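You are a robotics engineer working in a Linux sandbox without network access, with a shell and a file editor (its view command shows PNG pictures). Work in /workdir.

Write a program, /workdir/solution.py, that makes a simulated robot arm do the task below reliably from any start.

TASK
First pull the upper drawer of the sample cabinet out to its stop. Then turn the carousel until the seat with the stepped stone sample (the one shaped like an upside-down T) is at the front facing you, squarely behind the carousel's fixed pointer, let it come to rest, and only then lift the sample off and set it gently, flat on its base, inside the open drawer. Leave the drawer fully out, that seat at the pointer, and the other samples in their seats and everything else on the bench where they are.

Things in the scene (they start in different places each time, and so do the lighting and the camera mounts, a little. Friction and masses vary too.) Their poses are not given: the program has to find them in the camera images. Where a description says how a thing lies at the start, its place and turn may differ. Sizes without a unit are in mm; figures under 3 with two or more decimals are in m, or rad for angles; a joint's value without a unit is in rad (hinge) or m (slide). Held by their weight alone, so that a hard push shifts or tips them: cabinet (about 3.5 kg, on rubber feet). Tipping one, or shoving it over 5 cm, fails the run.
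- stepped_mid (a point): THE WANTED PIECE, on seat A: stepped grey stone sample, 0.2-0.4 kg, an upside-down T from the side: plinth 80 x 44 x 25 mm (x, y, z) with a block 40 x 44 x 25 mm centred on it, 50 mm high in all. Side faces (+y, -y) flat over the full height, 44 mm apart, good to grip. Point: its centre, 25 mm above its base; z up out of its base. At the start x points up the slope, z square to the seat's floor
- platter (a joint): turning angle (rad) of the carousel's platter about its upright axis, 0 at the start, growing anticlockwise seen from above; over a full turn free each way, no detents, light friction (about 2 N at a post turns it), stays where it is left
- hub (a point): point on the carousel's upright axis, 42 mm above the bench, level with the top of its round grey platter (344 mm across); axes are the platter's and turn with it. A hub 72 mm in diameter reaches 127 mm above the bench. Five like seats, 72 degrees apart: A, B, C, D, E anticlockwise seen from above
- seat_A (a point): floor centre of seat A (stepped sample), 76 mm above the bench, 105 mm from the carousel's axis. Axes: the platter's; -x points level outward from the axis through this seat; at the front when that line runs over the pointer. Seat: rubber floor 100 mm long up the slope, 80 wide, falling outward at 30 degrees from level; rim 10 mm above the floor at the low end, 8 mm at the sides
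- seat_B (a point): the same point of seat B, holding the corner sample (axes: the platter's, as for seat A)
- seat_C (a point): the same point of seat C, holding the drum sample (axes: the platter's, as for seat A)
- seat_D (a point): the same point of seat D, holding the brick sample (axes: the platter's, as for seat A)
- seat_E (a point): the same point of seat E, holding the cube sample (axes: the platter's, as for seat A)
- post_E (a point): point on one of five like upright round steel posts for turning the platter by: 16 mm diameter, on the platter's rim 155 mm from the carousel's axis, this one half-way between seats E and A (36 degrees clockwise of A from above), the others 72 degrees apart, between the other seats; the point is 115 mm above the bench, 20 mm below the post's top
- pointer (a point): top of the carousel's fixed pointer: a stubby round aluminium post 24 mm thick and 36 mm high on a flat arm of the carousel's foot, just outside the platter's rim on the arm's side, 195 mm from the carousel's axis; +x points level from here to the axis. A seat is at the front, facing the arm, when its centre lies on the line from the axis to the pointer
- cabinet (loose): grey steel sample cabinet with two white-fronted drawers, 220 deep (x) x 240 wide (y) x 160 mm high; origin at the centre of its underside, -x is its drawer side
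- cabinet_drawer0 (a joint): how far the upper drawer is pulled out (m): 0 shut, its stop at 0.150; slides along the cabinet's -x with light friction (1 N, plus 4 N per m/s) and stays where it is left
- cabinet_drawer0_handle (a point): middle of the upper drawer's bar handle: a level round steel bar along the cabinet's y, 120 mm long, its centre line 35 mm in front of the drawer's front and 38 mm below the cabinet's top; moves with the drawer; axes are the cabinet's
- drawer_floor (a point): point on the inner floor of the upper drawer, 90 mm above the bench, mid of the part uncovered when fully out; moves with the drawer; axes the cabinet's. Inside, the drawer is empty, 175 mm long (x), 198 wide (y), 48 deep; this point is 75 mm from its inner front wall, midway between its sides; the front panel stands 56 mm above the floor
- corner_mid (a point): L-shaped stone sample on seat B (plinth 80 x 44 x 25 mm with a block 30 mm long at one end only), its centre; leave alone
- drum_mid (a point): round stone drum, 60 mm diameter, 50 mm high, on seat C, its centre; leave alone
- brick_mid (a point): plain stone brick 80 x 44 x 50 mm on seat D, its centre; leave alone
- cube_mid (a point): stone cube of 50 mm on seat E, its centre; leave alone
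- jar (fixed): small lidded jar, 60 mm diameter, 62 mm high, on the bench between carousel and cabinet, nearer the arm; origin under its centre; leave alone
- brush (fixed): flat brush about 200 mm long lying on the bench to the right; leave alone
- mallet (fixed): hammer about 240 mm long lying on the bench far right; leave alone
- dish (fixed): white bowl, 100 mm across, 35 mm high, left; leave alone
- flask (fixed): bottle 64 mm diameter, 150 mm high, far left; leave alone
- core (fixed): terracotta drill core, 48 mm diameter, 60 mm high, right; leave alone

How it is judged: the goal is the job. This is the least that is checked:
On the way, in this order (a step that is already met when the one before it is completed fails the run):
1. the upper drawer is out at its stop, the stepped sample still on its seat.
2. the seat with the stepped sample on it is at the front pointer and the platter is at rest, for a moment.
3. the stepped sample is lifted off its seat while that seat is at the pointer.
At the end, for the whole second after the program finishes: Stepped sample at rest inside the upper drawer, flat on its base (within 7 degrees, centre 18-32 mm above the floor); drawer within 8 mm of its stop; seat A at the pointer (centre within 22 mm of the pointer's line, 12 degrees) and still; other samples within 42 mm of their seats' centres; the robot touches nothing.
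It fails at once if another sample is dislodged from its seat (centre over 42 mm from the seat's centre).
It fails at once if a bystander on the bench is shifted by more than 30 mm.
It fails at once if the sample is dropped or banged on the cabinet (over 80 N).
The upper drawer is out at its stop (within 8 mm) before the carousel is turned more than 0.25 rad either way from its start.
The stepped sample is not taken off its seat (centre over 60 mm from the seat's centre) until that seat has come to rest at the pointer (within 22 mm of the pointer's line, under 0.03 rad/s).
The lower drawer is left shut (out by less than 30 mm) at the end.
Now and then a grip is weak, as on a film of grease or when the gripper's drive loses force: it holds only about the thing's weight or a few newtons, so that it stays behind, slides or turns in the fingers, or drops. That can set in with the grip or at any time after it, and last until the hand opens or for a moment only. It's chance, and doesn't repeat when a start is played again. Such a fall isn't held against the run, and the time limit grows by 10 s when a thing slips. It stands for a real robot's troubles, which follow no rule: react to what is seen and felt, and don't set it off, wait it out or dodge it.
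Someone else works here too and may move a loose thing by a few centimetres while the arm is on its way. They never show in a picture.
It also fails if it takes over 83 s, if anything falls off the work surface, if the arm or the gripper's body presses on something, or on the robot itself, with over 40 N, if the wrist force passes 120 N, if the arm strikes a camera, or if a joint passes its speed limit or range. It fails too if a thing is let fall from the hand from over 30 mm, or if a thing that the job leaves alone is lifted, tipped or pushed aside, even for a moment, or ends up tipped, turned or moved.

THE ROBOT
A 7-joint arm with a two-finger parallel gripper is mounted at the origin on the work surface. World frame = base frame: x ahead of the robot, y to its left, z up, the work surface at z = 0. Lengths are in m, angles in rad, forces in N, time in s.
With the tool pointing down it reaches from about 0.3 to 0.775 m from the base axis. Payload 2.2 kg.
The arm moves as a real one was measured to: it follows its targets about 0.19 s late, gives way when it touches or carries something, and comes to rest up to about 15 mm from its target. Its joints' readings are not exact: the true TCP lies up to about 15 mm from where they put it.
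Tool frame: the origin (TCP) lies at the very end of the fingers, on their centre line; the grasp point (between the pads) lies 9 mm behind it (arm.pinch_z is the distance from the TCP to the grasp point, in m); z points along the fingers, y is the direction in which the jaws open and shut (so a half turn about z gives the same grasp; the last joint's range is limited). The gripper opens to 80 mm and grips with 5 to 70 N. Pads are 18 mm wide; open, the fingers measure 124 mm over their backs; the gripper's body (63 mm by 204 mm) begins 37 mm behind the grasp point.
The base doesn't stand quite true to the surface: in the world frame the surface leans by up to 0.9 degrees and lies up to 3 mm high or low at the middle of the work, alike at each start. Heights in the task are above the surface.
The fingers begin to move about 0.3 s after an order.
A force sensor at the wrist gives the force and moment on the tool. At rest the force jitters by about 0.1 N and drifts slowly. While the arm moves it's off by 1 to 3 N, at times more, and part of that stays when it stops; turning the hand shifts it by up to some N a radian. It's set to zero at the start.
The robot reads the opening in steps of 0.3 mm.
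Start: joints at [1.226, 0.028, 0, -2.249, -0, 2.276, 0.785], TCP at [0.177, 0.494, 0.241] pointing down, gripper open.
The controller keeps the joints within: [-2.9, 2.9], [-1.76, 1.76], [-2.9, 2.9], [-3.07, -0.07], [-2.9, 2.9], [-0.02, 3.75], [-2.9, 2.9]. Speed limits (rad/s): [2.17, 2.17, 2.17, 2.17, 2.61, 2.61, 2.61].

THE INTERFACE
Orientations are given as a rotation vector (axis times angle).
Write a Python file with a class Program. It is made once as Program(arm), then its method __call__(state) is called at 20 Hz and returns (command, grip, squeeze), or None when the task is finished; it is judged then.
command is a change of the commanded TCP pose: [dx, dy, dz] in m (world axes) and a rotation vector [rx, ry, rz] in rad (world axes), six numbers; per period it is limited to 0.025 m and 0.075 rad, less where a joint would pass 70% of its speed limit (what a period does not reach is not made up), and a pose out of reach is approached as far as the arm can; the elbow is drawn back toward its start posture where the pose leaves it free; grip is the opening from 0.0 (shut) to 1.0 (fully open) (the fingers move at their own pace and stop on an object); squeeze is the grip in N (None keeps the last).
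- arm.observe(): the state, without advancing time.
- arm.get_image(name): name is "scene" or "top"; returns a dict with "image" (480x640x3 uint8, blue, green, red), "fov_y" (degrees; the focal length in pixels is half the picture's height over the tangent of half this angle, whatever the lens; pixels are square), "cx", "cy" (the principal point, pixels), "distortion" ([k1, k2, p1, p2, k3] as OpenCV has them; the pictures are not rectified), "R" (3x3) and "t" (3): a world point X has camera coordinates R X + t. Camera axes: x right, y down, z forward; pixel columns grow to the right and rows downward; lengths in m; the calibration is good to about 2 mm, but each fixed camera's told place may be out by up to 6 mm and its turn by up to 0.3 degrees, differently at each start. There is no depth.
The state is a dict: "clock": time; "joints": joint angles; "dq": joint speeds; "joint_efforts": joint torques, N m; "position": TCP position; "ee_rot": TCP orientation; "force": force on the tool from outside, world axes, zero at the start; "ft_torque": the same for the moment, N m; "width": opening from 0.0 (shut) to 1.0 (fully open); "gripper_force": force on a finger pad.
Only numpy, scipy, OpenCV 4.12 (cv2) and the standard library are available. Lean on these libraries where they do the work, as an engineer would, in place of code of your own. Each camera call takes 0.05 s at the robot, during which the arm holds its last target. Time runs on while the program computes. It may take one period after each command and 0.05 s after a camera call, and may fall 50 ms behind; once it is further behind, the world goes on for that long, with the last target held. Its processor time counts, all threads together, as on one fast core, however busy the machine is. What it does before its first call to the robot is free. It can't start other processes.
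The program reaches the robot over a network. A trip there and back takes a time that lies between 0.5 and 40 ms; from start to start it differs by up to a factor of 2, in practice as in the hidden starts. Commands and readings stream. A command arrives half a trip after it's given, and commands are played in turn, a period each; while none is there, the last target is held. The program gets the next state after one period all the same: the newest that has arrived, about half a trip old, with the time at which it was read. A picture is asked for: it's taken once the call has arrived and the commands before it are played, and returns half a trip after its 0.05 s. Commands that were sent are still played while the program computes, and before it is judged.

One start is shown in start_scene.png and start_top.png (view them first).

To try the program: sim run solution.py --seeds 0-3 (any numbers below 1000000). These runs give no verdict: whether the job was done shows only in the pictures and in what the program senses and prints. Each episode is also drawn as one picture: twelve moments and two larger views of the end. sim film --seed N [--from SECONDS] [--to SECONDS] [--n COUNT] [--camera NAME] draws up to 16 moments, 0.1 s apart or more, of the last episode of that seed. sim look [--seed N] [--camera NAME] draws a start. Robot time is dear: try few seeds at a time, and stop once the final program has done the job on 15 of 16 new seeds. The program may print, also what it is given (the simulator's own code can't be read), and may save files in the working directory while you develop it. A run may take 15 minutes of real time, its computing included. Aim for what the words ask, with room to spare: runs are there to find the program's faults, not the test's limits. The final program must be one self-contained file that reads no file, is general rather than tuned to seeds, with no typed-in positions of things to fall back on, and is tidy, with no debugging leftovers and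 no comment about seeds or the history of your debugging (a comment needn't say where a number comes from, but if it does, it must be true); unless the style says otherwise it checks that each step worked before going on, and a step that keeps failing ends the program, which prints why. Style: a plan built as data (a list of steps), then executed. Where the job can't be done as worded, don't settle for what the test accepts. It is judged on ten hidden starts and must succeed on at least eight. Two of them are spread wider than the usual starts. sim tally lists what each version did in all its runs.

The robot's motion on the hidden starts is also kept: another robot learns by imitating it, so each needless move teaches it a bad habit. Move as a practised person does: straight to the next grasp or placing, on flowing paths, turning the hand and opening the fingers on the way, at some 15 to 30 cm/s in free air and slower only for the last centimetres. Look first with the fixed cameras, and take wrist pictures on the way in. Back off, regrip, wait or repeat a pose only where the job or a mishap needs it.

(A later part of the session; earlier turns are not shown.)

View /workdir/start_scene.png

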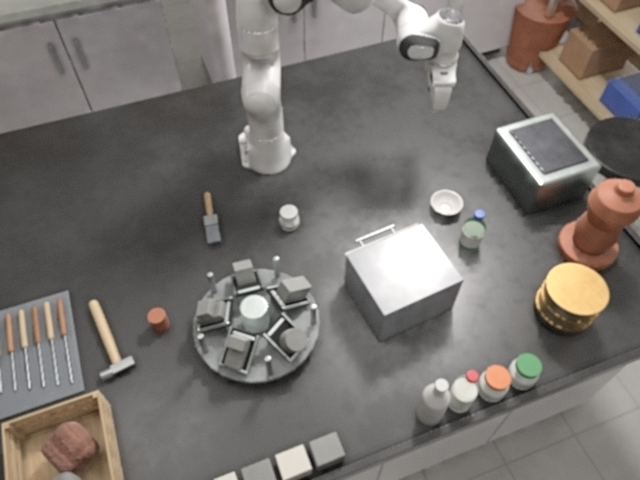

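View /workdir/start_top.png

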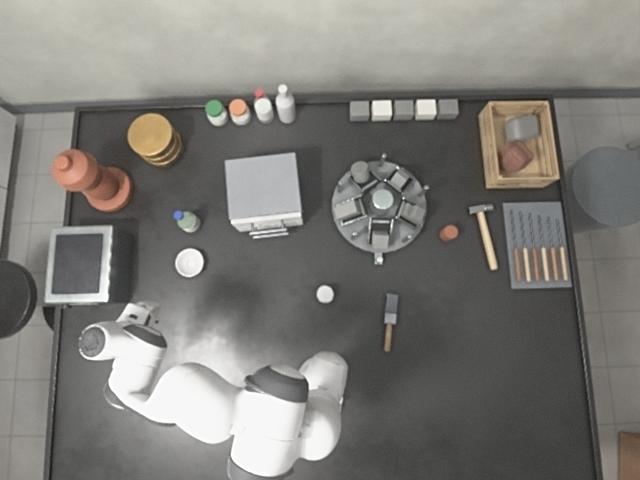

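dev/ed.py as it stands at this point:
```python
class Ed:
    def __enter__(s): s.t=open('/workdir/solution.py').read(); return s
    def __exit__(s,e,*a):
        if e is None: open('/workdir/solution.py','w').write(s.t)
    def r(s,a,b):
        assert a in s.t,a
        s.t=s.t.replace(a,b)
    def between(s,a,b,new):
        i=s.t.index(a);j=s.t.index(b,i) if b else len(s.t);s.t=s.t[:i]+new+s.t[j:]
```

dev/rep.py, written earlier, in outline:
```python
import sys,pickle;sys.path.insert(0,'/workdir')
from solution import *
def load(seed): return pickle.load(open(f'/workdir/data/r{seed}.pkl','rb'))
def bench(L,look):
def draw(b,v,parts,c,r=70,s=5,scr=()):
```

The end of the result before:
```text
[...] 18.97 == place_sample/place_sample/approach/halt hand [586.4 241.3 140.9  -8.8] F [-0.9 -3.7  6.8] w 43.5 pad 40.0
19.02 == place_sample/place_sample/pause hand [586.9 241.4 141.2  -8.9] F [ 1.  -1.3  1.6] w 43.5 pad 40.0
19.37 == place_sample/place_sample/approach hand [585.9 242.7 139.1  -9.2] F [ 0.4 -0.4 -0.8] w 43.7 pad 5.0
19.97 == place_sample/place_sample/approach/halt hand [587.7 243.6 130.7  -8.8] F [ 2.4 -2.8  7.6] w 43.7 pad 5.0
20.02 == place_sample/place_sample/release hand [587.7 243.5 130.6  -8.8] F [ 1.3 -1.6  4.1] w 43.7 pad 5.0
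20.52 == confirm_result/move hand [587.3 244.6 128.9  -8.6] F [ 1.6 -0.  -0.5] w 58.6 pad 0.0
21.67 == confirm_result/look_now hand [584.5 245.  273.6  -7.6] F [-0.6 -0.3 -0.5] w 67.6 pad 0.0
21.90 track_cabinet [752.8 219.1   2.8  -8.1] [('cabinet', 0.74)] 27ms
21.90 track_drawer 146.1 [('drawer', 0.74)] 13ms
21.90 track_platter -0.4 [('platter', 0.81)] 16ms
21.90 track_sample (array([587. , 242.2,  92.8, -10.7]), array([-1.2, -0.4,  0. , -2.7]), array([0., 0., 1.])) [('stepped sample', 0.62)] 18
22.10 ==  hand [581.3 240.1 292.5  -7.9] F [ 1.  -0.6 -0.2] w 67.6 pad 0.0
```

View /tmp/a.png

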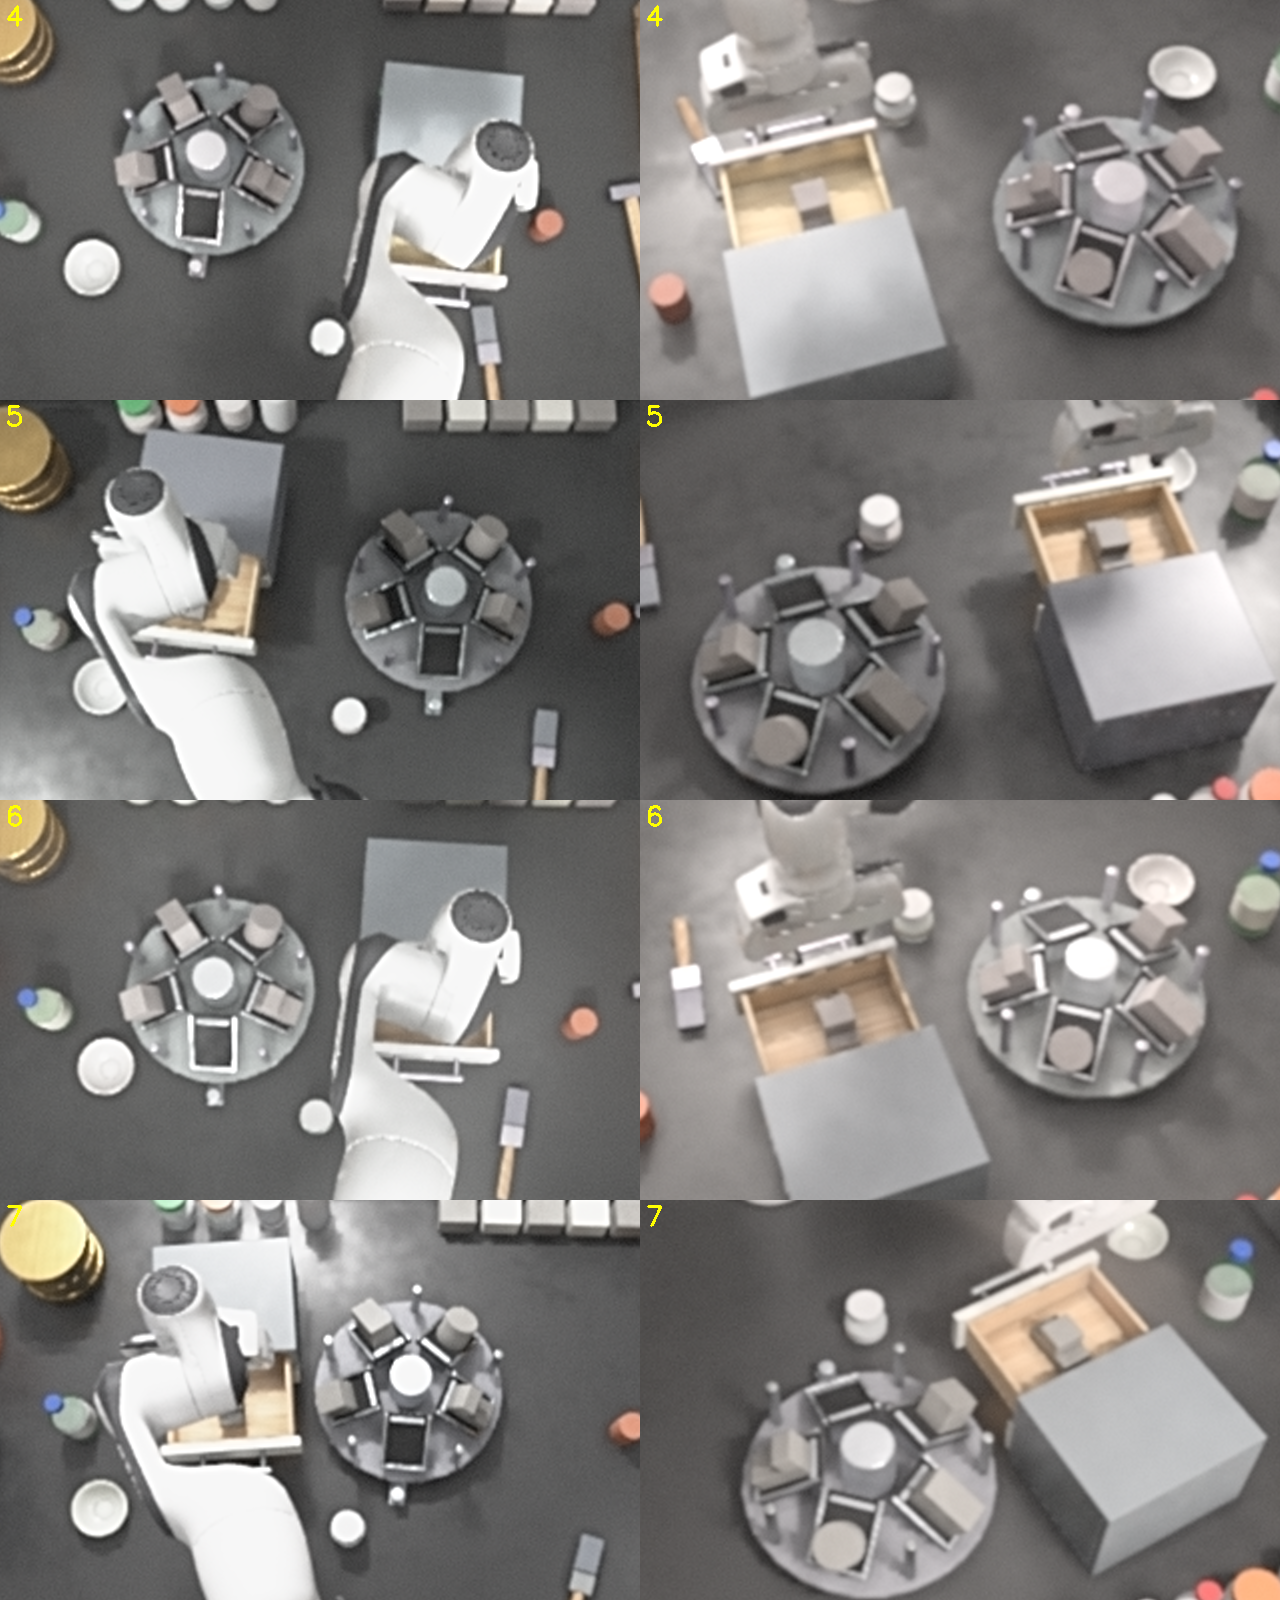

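```bash
cd /workdir; sed -i 's/^POST_GRASP = .*/POST_GRASP = frame(-POST_RADIUS, 0, 0.127, roll=np.pi)  # keeps the gripper'"'"'s body above the cabinet/' solution.py; awk 'length>120{print FILENAME": "FNR}' solution.py; wc -l solution.py; sed -n '/what is known of the bench/,/^# -* the job/p' solution.py
```

```bash
cd /workdir; sed -n '/^# -* the job/,$p' solution.py; sed -n 15,30p solution.py
```

```text
1027 solution.py
# ---------------------------------------------------------------- what is known of the bench

CAMERAS = ("top", "scene")
WORKSPACE = {"x": around(0.30, 0.012), "y": around(0.52, 0.012)}
WORKSPACE_MIDDLE = frame(0.62)
PIXEL = 0.003  # roughly what a pixel covers on the bench
SEEN = 0.3  # the least score of a thing that is where it's expected
CLEARLY_SEEN = 0.45  # and of one that had to be searched for


class Bench:
    """The poses of the things and the error of the hand's reading, kept up to date from pictures."""

    def __init__(self):
        self.mount_errors = {name: np.zeros(3) for name in CAMERAS}
        self.hand_error = np.zeros(6)
        self.views = self.first_views = []
        self.platter = self.front = self.cabinet = self.sample = None
        self.drawer_out = 0.0

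    @property
    def drawer(self):
        return self.cabinet @ frame(-self.drawer_out)

    @property
    def turn_left(self):
        """The turn of the platter that brings seat A to the pointer."""
        return wrap(self.front - heading(self.platter))

    def hand_parts(self, view):
        hand, half = displaced(view.reading.hand, self.hand_error), view.reading.opening / 2
        return [(HAND, hand), (FINGER, hand @ frame(y=half)), (FINGER, hand @ frame(y=-half, yaw=np.pi)),
                (WRIST_CAP, hand @ frame(yaw=np.pi / 4 - view.reading.joints[6]))]

    def fit(self, shape, pose, screens=(), views=None):
        """Start fitting a thing that the robot and the screens may partly hide."""
        views = views or self.views
        return Fit(pose, views, [
            view.outline([(shape, pose)],
                         [(FOREARM, link_pose(view.reading.joints[:5])), *self.hand_parts(view), *screens])
            for view in views])

    @staticmethod
    def accept(fit, name, least=SEEN):
        if fit.score < least:
            raise StepFailed(f"can't make out the {name} (score {fit.score:.2f})")
        return fit.pose

    def find_carousel(self):
        """Find the platter and its turn, and shift the cameras so that they agree on it."""
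        centre = self.fit(PLATTER_SKETCH, WORKSPACE_MIDDLE).search(**WORKSPACE).pose
        for name, view in zip(CAMERAS, self.views):
            rim = self.fit(PLATTER_SKETCH, centre, views=[view]).search(x=around(0.021, PIXEL), y=around(0.021, PIXEL))
            self.shift_camera(name, view, difference(rim.pose, centre)[:3])
        fifths = [self.fit(PLATTER, centre @ frame(yaw=i * SEAT_PITCH)).search(yaw=around(SEAT_PITCH / 2, 0.03))
                  for i in range(5)]
        fits = [self.fit(PLATTER, fifth.pose).refine(x=PIXEL, y=PIXEL, yaw=0.02) for fifth in fifths]
        self.platter = self.accept(max(fits, key=lambda fit: fit.score), "carousel")
        for name, view in zip(CAMERAS, self.views):
            alone = self.fit(PLATTER, self.platter, views=[view]).refine(x=PIXEL, y=PIXEL)
            self.shift_camera(name, view, difference(alone.pose, self.platter)[:3])

    def shift_camera(self, name, view, error):
        self.mount_errors[name] = self.mount_errors[name] + error
        view.eye = view.eye - error

    def find_pointer(self):
        fits = []
        for yaw in around(1.2, 0.2):
            fit = self.fit(POINTER, frame(*self.platter[:3, 3], yaw), [(PLATTER, self.platter)])
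            fits.append(fit.search(yaw=around(0.12, 0.01)))
        best = max(fits, key=lambda fit: fit.score)
        best = self.fit(POINTER, best.pose, [(PLATTER, self.platter)]).refine(yaw=0.015)
        self.front = heading(self.accept(best, "pointer"))

    def find_cabinet(self):
        rough = self.fit(CABINET_SKETCH, WORKSPACE_MIDDLE).search(yaw=around(0.7, 0.1), **WORKSPACE)
        self.cabinet = rough.refine(x=PIXEL, y=PIXEL, yaw=0.03).pose
        self.track_cabinet()
        self.cabinet = self.cabinet_fit().refine(x=PIXEL, y=PIXEL, z=PIXEL, yaw=0.02).pose

    def cabinet_fit(self):
        fit = self.fit(CABINET, self.cabinet, [(DRAWER, self.drawer)])
        drawer = self.fit(DRAWER, self.drawer, [(CABINET, self.cabinet)])
        fit.outlines = [np.concatenate(pair, axis=1) for pair in zip(fit.outlines, drawer.outlines)]
        return fit

    def track_cabinet(self):
        """Follow the cabinet, which may have been moved by a few centimetres."""
        kept = self.cabinet_fit().refine(x=PIXEL, y=PIXEL, yaw=0.02)
        rough = self.fit(CABINET_SKETCH, self.cabinet)
        rough.search(x=around(0.06, 0.0075), y=around(0.06, 0.0075), yaw=around(0.18, 0.06))
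        fits = [kept]
        if np.any(np.abs(difference(rough.pose, kept.pose)) > np.repeat([0.007, 0.05], 3)):
            self.cabinet, known = rough.pose, self.cabinet
            moved = self.cabinet_fit().search(x=around(0.012, PIXEL), y=around(0.004, 0.004), yaw=around(0.03, 0.03))
            fits.append(moved.refine(x=PIXEL, y=PIXEL, yaw=0.02))
            self.cabinet = known
        self.cabinet = self.accept(max(fits, key=lambda fit: fit.score), "cabinet")

    def track_drawer(self):
        kept = self.fit(DRAWER, self.drawer, [(CABINET, self.cabinet)])
        found = Fit(kept.start, kept.views, kept.outlines)
        found.search(x=self.drawer_out - np.linspace(0, DRAWER_TRAVEL, 61)).refine(x=PIXEL)
        fit = found if found.score > kept.refine(x=PIXEL).score + 0.02 else kept
        self.drawer_out = -relative(self.cabinet, self.accept(fit, "drawer"))[0, 3]

    def track_platter(self):
        fit = self.fit(PLATTER, self.platter).search(yaw=around(0.6, 0.03)).refine(yaw=0.02)
        self.turn_platter(heading(relative(self.platter, self.accept(fit, "platter"))))

    def turn_platter(self, angle):
        turned = self.platter @ frame(yaw=angle)
        if self.sample_is_seated():
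            self.sample = turned @ relative(self.platter, self.sample)
        self.platter = turned

    def sample_is_seated(self):
        return np.linalg.norm(relative(self.platter @ SEATED, self.sample)[:3, 3]) < 0.03

    def sample_is_stowed(self):
        place = relative(self.drawer @ DRAWER_FLOOR, self.sample)[:3, 3]
        return np.all(np.abs(place) < [0.08, 0.09, 0.01])

    def drawer_is_out(self):
        return self.drawer_out > DRAWER_TRAVEL - 0.005

    def seat_is_in_front(self):
        return abs(self.turn_left) < np.radians(5)

    def furniture(self):
        return [(PLATTER, self.platter), (CABINET, self.cabinet), (DRAWER, self.drawer)]

    def sample_fit(self, pose, reach):
        """Fit the sample within reach of a pose, sliding it on the surface that it stands on."""
        fit = self.fit(SAMPLE, pose, self.furniture())
        fit.search(x=around(reach, 0.002), y=around(reach, 0.002), yaw=around(12 * reach, 0.06))
        return self.fit(SAMPLE, fit.pose, self.furniture()).refine(0.005, x=PIXEL, y=PIXEL, yaw=0.06)

    def track_sample(self):
        self.sample = self.accept(self.sample_fit(self.sample, 0.010), "stepped sample")

    def find_sample(self, place):
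        """Search for the sample standing on its base in the drawer, or on the bench about a place."""
        floor = self.drawer @ DRAWER_FLOOR
        areas = [(floor @ frame(y=y), 0.045) for y in both(0.04)]
        areas += [(frame(place[0] + x, place[1] + y), 0.05) for x, y in product(around(0.1, 0.1), repeat=2)]
        fits = []
        for middle, reach in areas:
            grid = around(1.4 * reach, 0.004)
            rough = [self.fit(SAMPLE, middle @ frame(yaw=yaw)).search(x=grid, y=grid)
                     for yaw in np.linspace(0, np.pi, 14, endpoint=False)]
            rough = [self.fit(SAMPLE, fit.pose, self.furniture()) for fit in rough if self.has_room(fit.pose)]
            fits += [self.sample_fit(fit.pose, 0.006) for fit in sorted(rough, key=self.novelty)[-2:]]
        fits = [fit for fit in fits if self.has_room(fit.pose) and self.novelty(fit) > CLEARLY_SEEN]
        best = max([*fits, self.sample_fit(self.platter @ SEATED, 0.020)], key=self.novelty)
        self.sample = self.accept(best, "sample standing on its base", CLEARLY_SEEN)

    def has_room(self, sample):
        """Whether the sample could stand so: between the drawer's walls, or on the bench off the platter."""
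        corners = apply(sample, PLINTH)
        if sample[2, 3] > DRAWER_FLOOR[2, 3] / 2:
            x, y, _ = apply(np.linalg.inv(self.drawer @ DRAWER_FLOOR), corners).T
            return x.min() > -0.075 - PIXEL and np.abs(y).max() < 0.099 + PIXEL
        return np.linalg.norm(corners[:, :2] - self.platter[:2, 3], axis=1).min() > 0.15

    def novelty(self, fit):
        """A sample fit's score, marked down if little of it shows or its edges were there at the start."""
        before = Fit(fit.start, self.first_views, fit.outlines)
        before.change = fit.change
        before.least_length = fit.least_length = 200.0
        return fit.score - 0.5 * max(before.score, 0.0)

    def track_hand(self):
        """Measure where the hand is, against where its joints' readings put it."""
        outlines = [view.outline(self.hand_parts(view), [(FOREARM, link_pose(view.reading.joints[:5]))])
                    for view in self.views]
        hand = displaced(self.views[-1].reading.hand, self.hand_error)
        middle = frame(*apply(hand, [0, 0, -0.12]))
        grid = around(0.012, 0.006)
        fit = Fit(middle, self.views, outlines).search(x=grid, y=grid, z=grid)
        fit.refine(np.repeat([0.0, 0.01], 3), x=PIXEL, y=PIXEL, z=PIXEL, roll=0.015, pitch=0.015, yaw=0.015)
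        if fit.score > SEEN:
            self.hand_error = difference(fit.pose @ relative(middle, hand), self.views[-1].reading.hand)


# ---------------------------------------------------------------- moving the arm

PERIOD = 0.05
PICTURE_AGE = 0.055  # how much older a picture is than the reading that arrives with it
DELAY = 0.10  # the arm follows its orders after this delay, and then with a lag in each joint
JOINT_LAGS = np.array([0.106, 0.144, 0.093, 0.117, 0.087, 0.088, 0.100])
FULL_OPENING = 0.080
CRUISE, ACCELERATION, TURN_RATE = 0.28, 0.7, 1.0
LAST_STRETCH = 0.022  # is entered only when the hand is lined up
CREEP = 0.025  # the speed at which things are met
DRIFT_STEP = np.repeat([0.006, 0.02], 3)  # how far a path follows its goal in a period
GIVE = 0.00004  # m per N and period
BUMP = 14.0  # N: more than this is an unexpected contact


class Route:
    """A path for the hand with its speed limits: slower in bends and, if gently, toward the end."""

    def __init__(self, points, rotations, cruise=CRUISE, gently=True):
        spans = np.diff(points, axis=0)
        lengths = np.linalg.norm(spans, axis=1) + 1e-9
        self.points, self.marks = points, np.r_[0, np.cumsum(lengths)]
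        self.length = self.marks[-1]
        self.rotations = Slerp(self.marks, rotations)
        directions = spans / lengths[:, None]
        self.last_direction = directions[-1]
        bend = np.r_[0, np.linalg.norm(np.diff(directions, axis=0), axis=1)] / lengths
        twist = (rotations[1:] * rotations[:-1].inv()).magnitude() / lengths
        limits = np.minimum(np.sqrt(ACCELERATION / (bend + 1e-6)), TURN_RATE / (twist + 1e-6))
        if gently:
            limits = np.minimum(limits, CREEP + 2.5 * (self.length - self.marks[:-1]))
        energy = np.r_[np.clip(limits, CREEP, cruise), CREEP] ** 2 + 2 * ACCELERATION * self.marks
        self.speeds = np.sqrt(np.minimum.accumulate(energy[::-1])[::-1] - 2 * ACCELERATION * self.marks)

    @classmethod
    def through(cls, poses, cruise):
        poses = np.array(poses)
        return cls(poses[:, :3, 3], Rotation.from_matrix(poses[:, :3, :3]), cruise)

    @classmethod
    def via(cls, start, corners, goal, gently=True):
        """From start to goal round the corners, turning the hand once clear of the start."""
        polygon = np.array([start[:3, 3], *corners, goal[:3, 3]])
        share = np.linspace(0, 1, 60)[:, None]
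        curve = [polygon[0]]
        for before, corner, after in zip(polygon, polygon[1:], polygon[2:]):
            entry, leave = (limited(0.5 * (end - corner), 0.09) for end in (before, after))
            curve.extend(corner + (1 - share) ** 2 * entry + share ** 2 * leave)
        curve = np.array([*curve, polygon[-1]])
        marks = np.r_[0, np.cumsum(np.linalg.norm(np.diff(curve, axis=0), axis=1) + 1e-9)]
        even = np.linspace(0, marks[-1], int(marks[-1] / 0.004) + 3)
        margin = min(0.03, marks[-1] / 8)
        turn = Slerp([0, 1], Rotation.from_matrix([start[:3, :3], goal[:3, :3]]))
        return cls(np.column_stack([np.interp(even, marks, column) for column in curve.T]),
                   turn(ease((even - margin) / (marks[-1] - 2 * margin))), gently=gently)

    def pose(self, mark):
        """The pose at a distance along the route, which runs on straight past its end."""
        point = [np.interp(mark, self.marks, column) for column in self.points.T]
        beyond = max(0.0, mark - self.length) * self.last_direction
        return pose_of(point + beyond, self.rotations(np.clip(mark, 0, self.length)))


class Robot:
    """Steers the hand in the bench frame and takes pictures, also while it moves."""

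    def __init__(self, arm, bench):
        self.arm, self.bench = arm, bench
        self.to_tip = frame(z=arm.pinch_z)
        self.readings, self.orders = deque(maxlen=20), deque(maxlen=20)
        self.correction, self.astray = np.zeros(6), 0.0
        self.opening, self.squeeze = FULL_OPENING, 20.0
        self.aim = self.pad_force = self.job = None

    def read(self, state):
        if self.readings and state["clock"] <= self.now.clock:
            return
        hand = pose_of(state["position"], Rotation.from_rotvec(state["ee_rot"])) @ np.linalg.inv(self.to_tip)
        self.readings.append(Reading(state["clock"], hand, np.array(state["joints"]), np.array(state["dq"]),
                                     state["width"] * FULL_OPENING, np.array(state["force"])))
        self.pad_force = state["gripper_force"]
        if self.aim is None:
            self.stay()

    @property
    def now(self):
        return self.readings[-1]

    @property
    def hand(self):
        return displaced(self.now.hand, self.correction)

    def force(self, periods=2):
        return np.mean([reading.force for reading in list(self.readings)[-periods:]], axis=0)

    @staticmethod
    def pose_at(clock, history):
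        """Interpolate in a history whose entries begin with a time and a pose."""
        place = np.interp(clock, [entry[0] for entry in history], np.arange(len(history)))
        before, after = history[int(place)][1], history[int(np.ceil(place))][1]
        return displaced(before, place % 1 * difference(after, before))

    def stay(self):
        """Take the place where the hand is as the place where it should be."""
        self.aim = self.hand
        self.orders.clear()
        self.orders.append((self.now.clock, self.now.hand))

    def steer(self, aim=None, soft=(), rest_force=0.0):
        """One period's command. It trims out the arm's own error, but gives way along the soft axes."""
        self.work()
        if aim is not None:
            self.aim = aim
        soft = np.reshape(soft, (-1, 3))
        if len(soft) == 0:
            self.correction += 0.35 * (self.bench.hand_error - self.correction)
        now = self.now
        (last_done, last), order = self.orders[-1], displaced(self.aim, -self.correction)
        coasting = difference(link_pose(now.joints + JOINT_LAGS * now.speeds), link_pose(now.joints))
        error = difference(self.pose_at(now.clock - DELAY, self.orders), displaced(now.hand, coasting))
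        for part in (slice(0, 3), slice(3, 6)):
            error[part] -= limited(error[part], 0.3 * np.linalg.norm(coasting[part]))
        push = soft.T @ soft @ (self.force() - rest_force)
        error[:3] -= soft.T @ soft @ error[:3]
        self.astray = np.linalg.norm(error[:3])
        shift = 0.16 * error[:3] + GIVE * (push - limited(push, 2.0))
        trim = np.r_[limited(shift, 0.004), limited(0.1 * error[3:], 0.0 if len(soft) else 0.02)]
        if now.clock > last_done:
            self.orders.append((now.clock, last))
        self.orders.append((now.clock + PERIOD, order))
        command = difference(displaced(order, trim) @ self.to_tip, last @ self.to_tip)
        return command, self.opening / FULL_OPENING, self.squeeze

    def halt(self):
        """Take back the motion that has been ordered but not yet made."""
        due = self.pose_at(self.now.clock - DELAY - JOINT_LAGS.mean(), self.orders)
        back = difference(displaced(due, self.correction), self.aim)
        periods = int(np.linalg.norm(back[:3]) / 0.02) + 1
        for _ in range(periods):
            yield self.steer(displaced(self.aim, back / periods), np.eye(3), self.force())
        self.stay()

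    def pause(self, duration):
        for _ in range(round(duration / PERIOD)):
            yield self.steer()

    def look(self, *trackers, cameras=CAMERAS):
        """Start taking pictures and running the trackers on them, a piece of the work each period."""
        def job():
            views = []
            for name in cameras:
                shot = self.arm.get_image(name)
                self.read(self.arm.observe())
                then = self.now._replace(hand=self.pose_at(self.now.clock - PICTURE_AGE, self.readings))
                views.append(View(shot, self.bench.mount_errors[name], then))
                yield from [True] * (1 if name == cameras[-1] else 2)
            self.bench.views = views
            for tracker in trackers:
                tracker()
                yield tracker is not trackers[-1]
        self.job = job()

    def work(self):
        job, self.job = self.job, None
        if job and next(job, False):
            self.job = job

    def look_now(self, *trackers, cameras=CAMERAS):
        self.look(*trackers, cameras=cameras)
        while self.job:
            yield self.steer()

    def walk(self, route, overrun=0.0, stop=lambda: np.inf):
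        """The distance along a route for each period, never passing the mark that stop() gives.

        Time lost to a picture is made up over the next few periods, so that the arm keeps flowing,
        but the pace drops when the arm falls behind."""
        mark, speed, clock = 0.0, 0.0, self.now.clock - PERIOD
        deadline = clock + 5.0 + route.length / 0.1
        while mark < route.length + overrun:
            if clock > deadline:
                raise StepFailed("the arm can't get there")
            span = np.clip(self.now.clock - clock, PERIOD, 1.4 * PERIOD)
            clock = max(clock + span, self.now.clock - PERIOD)
            braking = np.sqrt(ACCELERATION * max(0.0, stop() - mark))
            pace = np.interp(mark, route.marks, route.speeds) * np.interp(self.astray, [0.012, 0.030], [1.0, 0.1])
            speed = min(speed + ACCELERATION * span, pace, braking)
            mark = min(mark + speed * span, route.length + overrun)
            yield mark

    def move(self, corners, goal):
        route = Route.via(self.aim, corners, goal, gently=False)
        for mark in self.walk(route):
            yield self.steer(route.pose(mark))

    def approach(self, corners, goal, looks, leeway, opening=None, until=None, overrun=0.0):
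        """Flow round the corners to goal(), whose pose the looks on the way may change.

        A look is (distance from the goal, trackers). The last stretch waits for the last look, and
        for the hand to be on its path to within the leeway.
        The move ends early, and returns True, when until() holds."""
        planned, looks = goal(), list(looks)
        route = Route.via(self.aim, corners, planned)
        mark, drift, rest_force = 0.0, np.zeros(6), self.force()

        def gate():
            pending = np.linalg.norm((difference(goal(), planned) - drift)[:3])
            unsure = looks or self.job or max(pending, self.astray) > leeway
            return route.length - LAST_STRETCH if unsure and mark < route.length - LAST_STRETCH + 0.003 else np.inf

        for mark in self.walk(route, overrun, gate):
            if looks and not self.job and route.length - mark < looks[0][0]:
                self.look(*looks.pop(0)[1])
            if opening is not None and mark > min(0.04, route.length / 4):
                self.opening = opening
            drift += np.clip(0.35 * (difference(goal(), planned) - drift), -DRIFT_STEP, DRIFT_STEP)
            yield self.steer(displaced(route.pose(mark), drift * ease(mark / min(0.08, route.length / 2))))
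            if until and until():
                yield from self.halt()
                return True
            if np.linalg.norm(self.force() - rest_force) > BUMP:
                yield from self.halt()
                raise StepFailed("the hand met something on its way")
        return False

    def grip(self, thickness, squeeze):
        """Close on a thing of the given thickness and check that it is between the pads."""
        rest_force, began = self.force(4), self.now.clock
        self.opening, self.squeeze = 0.0, squeeze
        while self.now.clock < began + 2.0:
            closing = self.now.clock > began + 0.4
            yield self.steer(soft=self.aim[:3, 1] if closing else (), rest_force=rest_force)
            if np.linalg.norm(self.force() - rest_force) > 1.5 * BUMP:
                yield from self.halt()
                raise StepFailed("the fingers met something as they closed")
            still = abs(self.now.opening - self.readings[-2].opening) < 0.0004
            if closing and still and (self.pad_force > 0.6 * squeeze or self.now.opening < 0.002):
                break
        self.stay()
        if abs(self.now.opening - thickness) > 0.005:
            raise StepFailed(f"the fingers closed to {self.now.opening * 1000:.0f} mm, not {thickness * 1000:.0f}")
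        if self.pad_force < 0.6 * squeeze:
            raise StepFailed(f"the grip is weak ({self.pad_force:.0f} N)")

    def release(self, gap, soft=np.eye(3)):
        """Open the fingers by the gap, and return as soon as they are well clear."""
        self.opening, began = min(self.now.opening + gap, FULL_OPENING), self.now.clock
        while self.now.opening < self.opening - gap / 2 and self.now.clock < began + 1.5:
            yield self.steer(soft=soft, rest_force=self.force())
        self.stay()


# ---------------------------------------------------------------- the job
```

```text
# ---------------------------------------------------------------- the job

BAR_THICKNESS, POST_THICKNESS, SAMPLE_THICKNESS = 0.010, 0.016, 0.044
HANDLE_LEAN = np.radians(13)  # keeps the gripper's body off the cabinet's top
POST_GRASP = frame(-POST_RADIUS, 0, 0.127, roll=np.pi)  # keeps the gripper's body above the cabinet
SAMPLE_GRASP_HEIGHT = 0.040  # keeps the gripper's body above the posts on either side of the seat
SAMPLE_LEAN = np.radians(15)  # the seat's slope is shared between picking up and setting down
HOP_HEIGHT = 0.175  # the empty hand passes over the carousel
CLEAR_HEIGHT = 0.195  # the empty hand passes over everything
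CARRY_HEIGHT = 0.225  # so does the sample in the hand
VIEW_HEIGHT = 0.300  # the hand is out of the cameras' way
ATTEMPTS = 4

Step = namedtuple("Step", "name action is_done")


class Program:
    def __init__(self, arm):
        self.bench = bench = Bench()
        self.robot = Robot(arm, bench)
        self.surveyed = False
        self.post = None  # the angle on the platter of the post that it's turned by
        self.held = None  # the sample's pose in the hand, while it's held
        self.lost_at = None  # where the sample was last, while it's lost
        self.plan = [
            Step("survey the bench", self.survey, lambda: self.surveyed),
            Step("find the lost sample", self.find_lost_sample, lambda: self.lost_at is None),
            Step("grasp the handle", self.grasp_handle, bench.drawer_is_out),
            Step("pull the drawer out", self.pull_drawer, bench.drawer_is_out),
            Step("grasp a post", self.grasp_post, bench.seat_is_in_front),
            Step("turn the seat to the pointer", self.turn_carousel, bench.seat_is_in_front),
            Step("grasp the sample", self.grasp_sample, bench.sample_is_stowed),
            Step("set the sample in the drawer", self.place_sample, bench.sample_is_stowed),
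            Step("confirm the result", self.confirm_result, lambda: False),
        ]
        self.commands = self.execute()

    def __call__(self, state):
        self.robot.read(state)
        return next(self.commands, None)

    def execute(self):
        """Run the plan. After a failure stand back, look again, and take up whatever isn't done."""
        failures = [0] * len(self.plan)
        index, upset = 0, False
        while index < len(self.plan):
            step = self.plan[index]
            try:
                if upset and self.surveyed:
                    yield from self.stand_back()
                if not step.is_done():
                    yield from step.action()
                index, upset = index + 1, False
            except StepFailed as reason:
                failures[index] += 1
                print(f"{self.robot.now.clock:.1f} s: could not {step.name}: {reason}")
                if failures[index] == ATTEMPTS:
                    print(f"Giving up: {ATTEMPTS} attempts to {step.name} failed.")
                    return
                index, upset = 0 if self.held is None else index, True
        print("Done: the sample is in the open drawer and its seat is at the pointer.")

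    @staticmethod
    def behind(hand, height):
        """The point at a height on the hand's centre line."""
        return hand[:3, 3] + hand[:3, 2] * (height - hand[2, 3]) / hand[2, 2]

    def way_out(self, height=CLEAR_HEIGHT):
        """The corner, if one is needed, that takes the fingers straight back up to a height."""
        return [self.behind(self.robot.aim, height)] if self.robot.aim[2, 3] < height - 0.015 else []

    def stand_back(self):
        """Let go of anything but a carried sample, rise clear, and see how things stand."""
        robot, bench = self.robot, self.bench
        robot.job = None
        if robot.opening == 0.0 and self.held is None:
            yield from robot.release(0.014)
        for corner in self.way_out(CLEAR_HEIGHT if self.held is None else CARRY_HEIGHT):
            yield from robot.move([], frame(*corner - robot.aim[:3, 3]) @ robot.aim)
        yield from robot.look_now(bench.track_hand, bench.track_cabinet, bench.track_drawer, bench.track_platter)

    def survey(self):
        bench = self.bench
        yield from self.robot.look_now(bench.find_carousel, bench.find_pointer, bench.find_cabinet)
        bench.first_views, bench.sample = bench.views, bench.platter @ SEATED
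        bench.track_sample()
        bench.track_hand()
        self.surveyed = True

    def find_lost_sample(self):
        """Unless it has plainly stayed in its seat, swing the arm out of the way and search for it."""
        robot, bench = self.robot, self.bench
        seated = bench.sample_fit(bench.platter @ SEATED, 0.010)
        if seated.score > SEEN and np.linalg.norm(self.lost_at - seated.pose[:3, 3]) < 0.13:
            bench.sample = seated.pose
        else:
            lost, here = (np.arctan2(point[1], point[0]) for point in (self.lost_at, robot.aim[:3, 3]))
            swing = lost - np.copysign(0.7, lost) - here
            if abs(swing) > 0.05:
                yield from robot.move([], frame(z=VIEW_HEIGHT - robot.aim[2, 3], yaw=swing) @ robot.aim)
            yield from robot.pause(0.3)
            yield from robot.look_now(lambda: bench.find_sample(self.lost_at))
        self.lost_at = None

    def handle_grasp(self, out):
        """The hand on the bar with the drawer this far out.

        It leans in the arm's own plane, and straightens up as it comes near the base."""
        cabinet = self.bench.cabinet
        point, last = apply(cabinet, [HANDLE - [out, 0, 0], HANDLE - [DRAWER_TRAVEL, 0, 0]])
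        last_lean = np.interp(np.hypot(*last[:2]), [0.33, 0.42], [0.0, 0.6 * HANDLE_LEAN])
        lean = HANDLE_LEAN + (last_lean - HANDLE_LEAN) * ease(out / (0.9 * DRAWER_TRAVEL))
        z = np.r_[np.sin(lean) * point[:2] / np.hypot(*point[:2]), -np.cos(lean)]
        rotation, _ = Rotation.align_vectors([z, cabinet[:3, 1]], [UP, [1, 0, 0]], weights=[np.inf, 1])
        return pose_of(point, rotation)

    def grasp_handle(self):
        robot, bench = self.robot, self.bench

        def goal():
            return self.handle_grasp(bench.drawer_out)

        looks = [(distance, [bench.track_cabinet, bench.track_hand]) for distance in (0.11, 0.04)]
        corners = self.way_out() + [self.behind(goal(), min(CARRY_HEIGHT, max(CLEAR_HEIGHT, robot.aim[2, 3])))]
        yield from robot.approach(corners, goal, looks, leeway=0.004, opening=0.027)
        yield from robot.look_now(bench.track_cabinet, cameras=["scene"])  # a last glance as the arm settles
        along, across, _ = np.abs(relative(goal(), robot.aim)[:3, 3])
        if along > 0.030 or across > 0.006:
            raise StepFailed("the cabinet has moved")
        yield from robot.grip(BAR_THICKNESS, 20.0)

    def pull_drawer(self):
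        """Pull until the stop is felt."""
        robot, bench = self.robot, self.bench
        start = robot.hand
        first_out = np.clip(HANDLE[0] - relative(bench.cabinet, start)[0, 3], 0.0, DRAWER_TRAVEL - 0.005)
        offset = difference(start, self.handle_grasp(first_out))
        route = Route.through([displaced(self.handle_grasp(out), offset)
                               for out in np.linspace(first_out, DRAWER_TRAVEL - 0.002, 40)], 0.20)
        inward, rest_force = bench.cabinet[:3, 0], robot.force(20)
        for mark in robot.walk(route, overrun=0.025):
            yield robot.steer(route.pose(mark), [bench.cabinet[:3, 1], UP], rest_force)
            bench.drawer_out = first_out - difference(robot.hand, start)[:3] @ inward
            near_stop = bench.drawer_out > DRAWER_TRAVEL - 0.012
            if (robot.force() - rest_force) @ inward > (6.0 if near_stop else BUMP):
                break
            if robot.now.opening < BAR_THICKNESS / 2:
                raise StepFailed("the handle slipped out of the fingers")
        yield from robot.halt()
        if not near_stop:
            raise StepFailed(f"the drawer stuck at {bench.drawer_out * 1000:.0f} mm")
        bench.drawer_out = DRAWER_TRAVEL
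        robot.look(bench.track_cabinet, bench.track_drawer, self.check_drawer)
        yield from robot.release(0.014)

    def check_drawer(self):
        if not self.bench.drawer_is_out():
            raise StepFailed(f"the drawer is only {self.bench.drawer_out * 1000:.0f} mm out")

    def check_turn(self):
        if not self.bench.seat_is_in_front():
            raise StepFailed(f"the seat is {np.degrees(self.bench.turn_left):.0f} degrees from the pointer")

    def post_grasp(self, turn=0.0):
        return self.bench.platter @ frame(yaw=self.post + turn) @ POST_GRASP

    def grasp_post(self):
        """Take the post whose way keeps nearest to the front, with the jaws along that way."""
        bench = self.bench
        self.post = min(POST_ANGLES, key=lambda angle: abs(wrap(angle - bench.turn_left / 2)))
        corners = self.way_out() + [self.behind(self.post_grasp(), CLEAR_HEIGHT)]
        looks = [(0.10, [bench.track_hand])]
        yield from self.robot.approach(corners, self.post_grasp, looks, leeway=0.005, opening=0.042)
        yield from self.robot.grip(POST_THICKNESS, 12.0)

    def feel_platter(self):
        """The platter stands as the post in the hand says."""
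        x, y = relative(self.bench.platter, self.robot.hand)[:2, 3]
        self.bench.turn_platter(wrap(np.arctan2(-y, -x) - self.post))

    def turn_carousel(self):
        robot, bench = self.robot, self.bench
        self.feel_platter()
        hold = relative(bench.platter, robot.aim)
        route = Route.through([bench.platter @ frame(yaw=turn) @ hold
                               for turn in np.linspace(0, bench.turn_left, 50)], 0.16)
        rest_force = robot.force(20)
        for mark in robot.walk(route):
            yield robot.steer(route.pose(mark), [robot.hand[:3, 0], robot.hand[:3, 2]], rest_force)
            self.feel_platter()
            if robot.now.opening < POST_THICKNESS / 2:
                raise StepFailed("the post slipped out of the fingers")
            if np.linalg.norm(robot.force() - rest_force) > 2 * BUMP:
                yield from robot.halt()
                raise StepFailed("the platter won't turn")
        yield from robot.release(0.020)
        self.feel_platter()

    def sample_grasp(self):
        """The hand on the sample's flat sides, whichever way round suits the wrist."""
        sample = self.bench.sample
        if sample[:2, 0] @ sample[:2, 3] < 0:
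            sample = sample @ frame(yaw=np.pi)
        lean = SAMPLE_LEAN if self.bench.sample_is_seated() else 0.0
        return sample @ frame(z=SAMPLE_GRASP_HEIGHT, pitch=lean, roll=np.pi)

    def grasp_sample(self):
        robot, bench = self.robot, self.bench
        hop = np.linalg.norm(difference(self.sample_grasp(), robot.aim)[:2]) < 0.12
        height = HOP_HEIGHT if hop else CLEAR_HEIGHT
        corners = self.way_out(height) + [self.behind(self.sample_grasp(), height)]
        looks = [(0.08, [bench.track_hand, bench.track_platter, self.check_turn])]
        yield from robot.approach(corners, self.sample_grasp, looks, leeway=0.007, opening=0.072)
        self.lost_at = bench.sample[:3, 3]  # until the fingers confirm it
        yield from robot.grip(SAMPLE_THICKNESS, 40.0)
        self.lost_at, held = None, relative(robot.hand, bench.sample)
        self.held = held if held[0, 0] > 0 else held @ frame(yaw=np.pi)

    def place_sample(self):
        """Carry the sample over and lower it until the drawer's floor is felt."""
        robot, bench = self.robot, self.bench

        def goal():
            return bench.drawer @ DRAWER_FLOOR @ np.linalg.inv(self.held)

        def height():
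            return difference(robot.hand, goal())[2]

        def landed():
            if robot.now.opening < SAMPLE_THICKNESS - 0.006:
                self.held, self.lost_at = None, robot.hand[:3, 3]
                raise StepFailed("the sample slipped out of the fingers")
            over_floor = np.linalg.norm(difference(robot.hand, goal())[:3]) < 0.04
            return over_floor and robot.force(1)[2] - robot.force(20)[2] > 3.5

        corners = self.way_out(CARRY_HEIGHT) + [np.r_[goal()[:2, 3], CARRY_HEIGHT]]
        looks = [(0.14, [bench.track_hand, bench.track_cabinet])]
        down = yield from robot.approach(corners, goal, looks, leeway=0.012, until=landed, overrun=0.02)
        if down and height() > 0.007:
            # It has turned in the fingers and stands on an edge: a light grip lets it tip flat.
            robot.squeeze = 5.0
            yield from robot.pause(0.35)
            down = yield from robot.approach([], goal, [], leeway=0.012, until=landed, overrun=0.02)
        if not down:
            raise StepFailed("the drawer's floor was not felt")
        bench.sample, self.held = bench.drawer @ DRAWER_FLOOR, None
        robot.aim = frame(*-0.002 * bench.cabinet[:3, 0]) @ robot.aim  # any drag is toward the drawer's stop
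        yield from robot.release(0.024, soft=UP)

    def confirm_result(self):
        robot, bench = self.robot, self.bench
        if robot.aim[2, 3] < VIEW_HEIGHT - 0.01:
            yield from robot.move([], frame(*robot.aim[:2, 3], VIEW_HEIGHT, heading(robot.aim), roll=np.pi))
        yield from robot.look_now(bench.track_cabinet, bench.track_drawer, bench.track_platter)
        self.lost_at = bench.sample[:3, 3]  # until the pictures confirm it
        bench.track_sample()
        self.lost_at = None
        self.check_drawer()
        self.check_turn()
from scipy.spatial import ConvexHull
from scipy.spatial.transform import Rotation, Slerp


class StepFailed(Exception):
    """A step did not work; the message says why."""


# ---------------------------------------------------------------- geometry

UP = np.array([0.0, 0.0, 1.0])


def frame(x=0.0, y=0.0, z=0.0, yaw=0.0, pitch=0.0, roll=0.0):
    return pose_of((x, y, z), Rotation.from_euler("ZYX", [yaw, pitch, roll]))
```

```bash
cd /workdir; export OMP_NUM_THREADS=1 OPENBLAS_NUM_THREADS=1; PYTHONPATH=dev python3 - <<'E'
from ed import Ed
with Ed() as e:
    e.r("def post_grasp(self, turn=0.0):","def post_grasp(self):");e.r("self.post + turn)","self.post)")
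    e.r("def move(self, corners, goal):\n        route = Route.via(self.aim, corners,","def move(self, goal):\n        route = Route.via(self.aim, [],");e.r("robot.move([], ","robot.move(")
    e.between("    def cabinet_fit","        fit.outlines =",'''    def cabinet_fit(self, pose):
        """Start fitting the cabinet and its drawer as one body."""
        drawer_pose = pose @ frame(-self.drawer_out)
        fit = self.fit(CABINET, pose, [(DRAWER, drawer_pose)])
        drawer = self.fit(DRAWER, drawer_pose, [(CABINET, pose)])
''')
    e.between("            self.cabinet, known =","        self.cabinet = self.accept(max",'''            moved = self.cabinet_fit(rough.pose)
            moved.search(x=around(0.012, PIXEL), y=around(0.004, 0.004), yaw=around(0.03, 0.03))
            fits.append(moved.refine(x=PIXEL, y=PIXEL, yaw=0.02))
''')
    e.r("self.cabinet_fit()","self.cabinet_fit(self.cabinet)")
    e.r('''def track_sample(self):
        self.sample = self.accept(self.sample_fit(self.sample, 0.010), "stepped sample")''','''def track_sample(self, least=SEEN):
        self.sample = self.accept(self.sample_fit(self.sample, 0.010), "stepped sample", least)''')
    e.r("        bench.track_sample()\n        bench.track_hand()","        bench.track_sample(least=SEEN / 2)  # the other four samples have already told which seat is its own\n        bench.track_hand()")
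    e.r("robot.grip(SAMPLE_THICKNESS, 40.0)","robot.grip(SAMPLE_THICKNESS, SAMPLE_SQUEEZE)");e.r("BAR_THICKNESS, 20.0)","BAR_THICKNESS, BAR_SQUEEZE)");e.r("POST_THICKNESS, 12.0)","POST_THICKNESS, POST_SQUEEZE)")
    e.r("robot.squeeze = 5.0","robot.squeeze = LIGHT_SQUEEZE")
    e.r("HANDLE_LEAN = np","BAR_SQUEEZE, POST_SQUEEZE, SAMPLE_SQUEEZE, LIGHT_SQUEEZE = 20.0, 12.0, 40.0, 5.0\nHANDLE_LEAN = np")
    e.r("        if not down:\n","        if not down:\n            robot.squeeze = SAMPLE_SQUEEZE\n")
    e.r("# It has turned in the fingers and stands on an edge:","# It may have turned in the fingers and be standing on an edge:")
    e.r("    def work(self):\n",'    def work(self):\n        """Do the next piece of the look under way, which yields whether there is more to do."""\n')
    e.r('WORKSPACE_MIDDLE = frame(0.62)','WORKSPACE_MIDDLE = frame(0.62)  # of the area that is searched for the carousel and the cabinet')
E
cat > dev/mg.py <<'E'
from rep import *
for s in range(16):
    L=load(s);b=bench(L,L['looks'][4])
    S=[b.fit(PLATTER,b.platter@frame(yaw=i*SEAT_PITCH)).refine(x=PIXEL,y=PIXEL,yaw=.02).score for i in range(5)]
    P=[b.fit(POINTER,frame(*b.platter[:3,3],y),[(PLATTER,b.platter)]).search(yaw=around(.12,.01)) for y in around(1.2,.2)]
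    c=b.cabinet.copy();b.find_cabinet()
    print(s,f'seat {S[0]:.2f} {max(S[1:]):.2f} pointer {max(p.score for p in P):.2f} {max(p.score for p in P if abs(heading(p.pose)-b.front)>.1):.2f}',difference(c,b.cabinet)[:3]*1e3)
E
python3 dev/mg.py; sim run solution.py --seeds 100-103
```

```text
0 seat 0.71 0.64 pointer 0.70 0.17 [0. 0. 0.]
1 seat 0.78 0.69 pointer 0.89 0.16 [0. 0. 0.]
2 seat 0.73 0.65 pointer 0.59 0.29 [0. 0. 0.]
3 seat 0.77 0.70 pointer 0.87 0.10 [0. 0. 0.]
4 seat 0.76 0.69 pointer 0.94 0.22 [0. 0. 0.]
5 seat 0.78 0.70 pointer 0.75 0.18 [0. 0. 0.]
6 seat 0.77 0.70 pointer 0.89 0.04 [0. 0. 0.]
7 seat 0.79 0.71 pointer 1.02 0.20 [0. 0. 0.]
8 seat 0.75 0.66 pointer 0.93 0.17 [-0.5  0.  -0.4]
9 seat 0.80 0.73 pointer 0.71 0.07 [-0.4 -0.1 -0. ]
10 seat 0.69 0.62 pointer 0.91 0.20 [-0.3 -0.1  0. ]
11 seat 0.75 0.69 pointer 1.00 0.13 [-0.4  0.  -0.1]
12 seat 0.79 0.71 pointer 0.85 0.12 [-0.1 -0.3  1.1]
13 seat 0.79 0.71 pointer 0.90 0.18 [-0.5  0.1 -0. ]
14 seat 0.76 0.68 pointer 0.84 0.10 [-0.4  0.1 -0.2]
15 seat 0.77 0.69 pointer 0.93 0.24 [-0.4  0.   0.1]
seed 100: ran (22.57 s, 0.29 s of it while the program computed)
  peaks (forces smoothed over 0.04 s; joint_speed as a share of its limit): {'wrist_N': 9.93, 'joint_speed': 0.6}
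  printed:
    Done: the sample is in the open drawer and its seat is at the pointer.
seed 101: ran (22.23 s, 0.32 s of it while the program computed)
  peaks (forces smoothed over 0.04 s; joint_speed as a share of its limit): {'wrist_N': 11.34, 'joint_speed': 0.61}
  printed:
    Done: the sample is in the open drawer and its seat is at the pointer.
seed 102: ran (26.09 s, 0.28 s of it while the program computed)
  peaks (forces smoothed over 0.04 s; joint_speed as a share of its limit): {'wrist_N': 24.94, 'joint_speed': 0.54}; upsets: ['cabinet was moved 26 mm at 4.1 s']
  printed:
    4.5 s: could not grasp the handle: the hand met something on its way
    Done: the sample is in the open drawer and its seat is at the pointer.
seed 103: ran (25.42 s, 0.25 s of it while the program computed)
  peaks (forces smoothed over 0.04 s; joint_speed as a share of its limit): {'wrist_N': 11.0, 'joint_speed': 0.58}; upsets: ['cabinet was moved 18 mm at 3.0 s']
  printed:
    15.9 s: could not set the sample in the drawer: the sample slipped out of the fingers
    Done: the sample is in the open drawer and its seat is at the pointer.
seed 100 drawn, picture: /workdir/pics/film_41_100.png
seed 101 drawn, picture: /workdir/pics/film_41_101.png
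seed 102 drawn, picture: /workdir/pics/film_41_102.png
seed 103 drawn, picture: /workdir/pics/film_41_103.png
4 run
```

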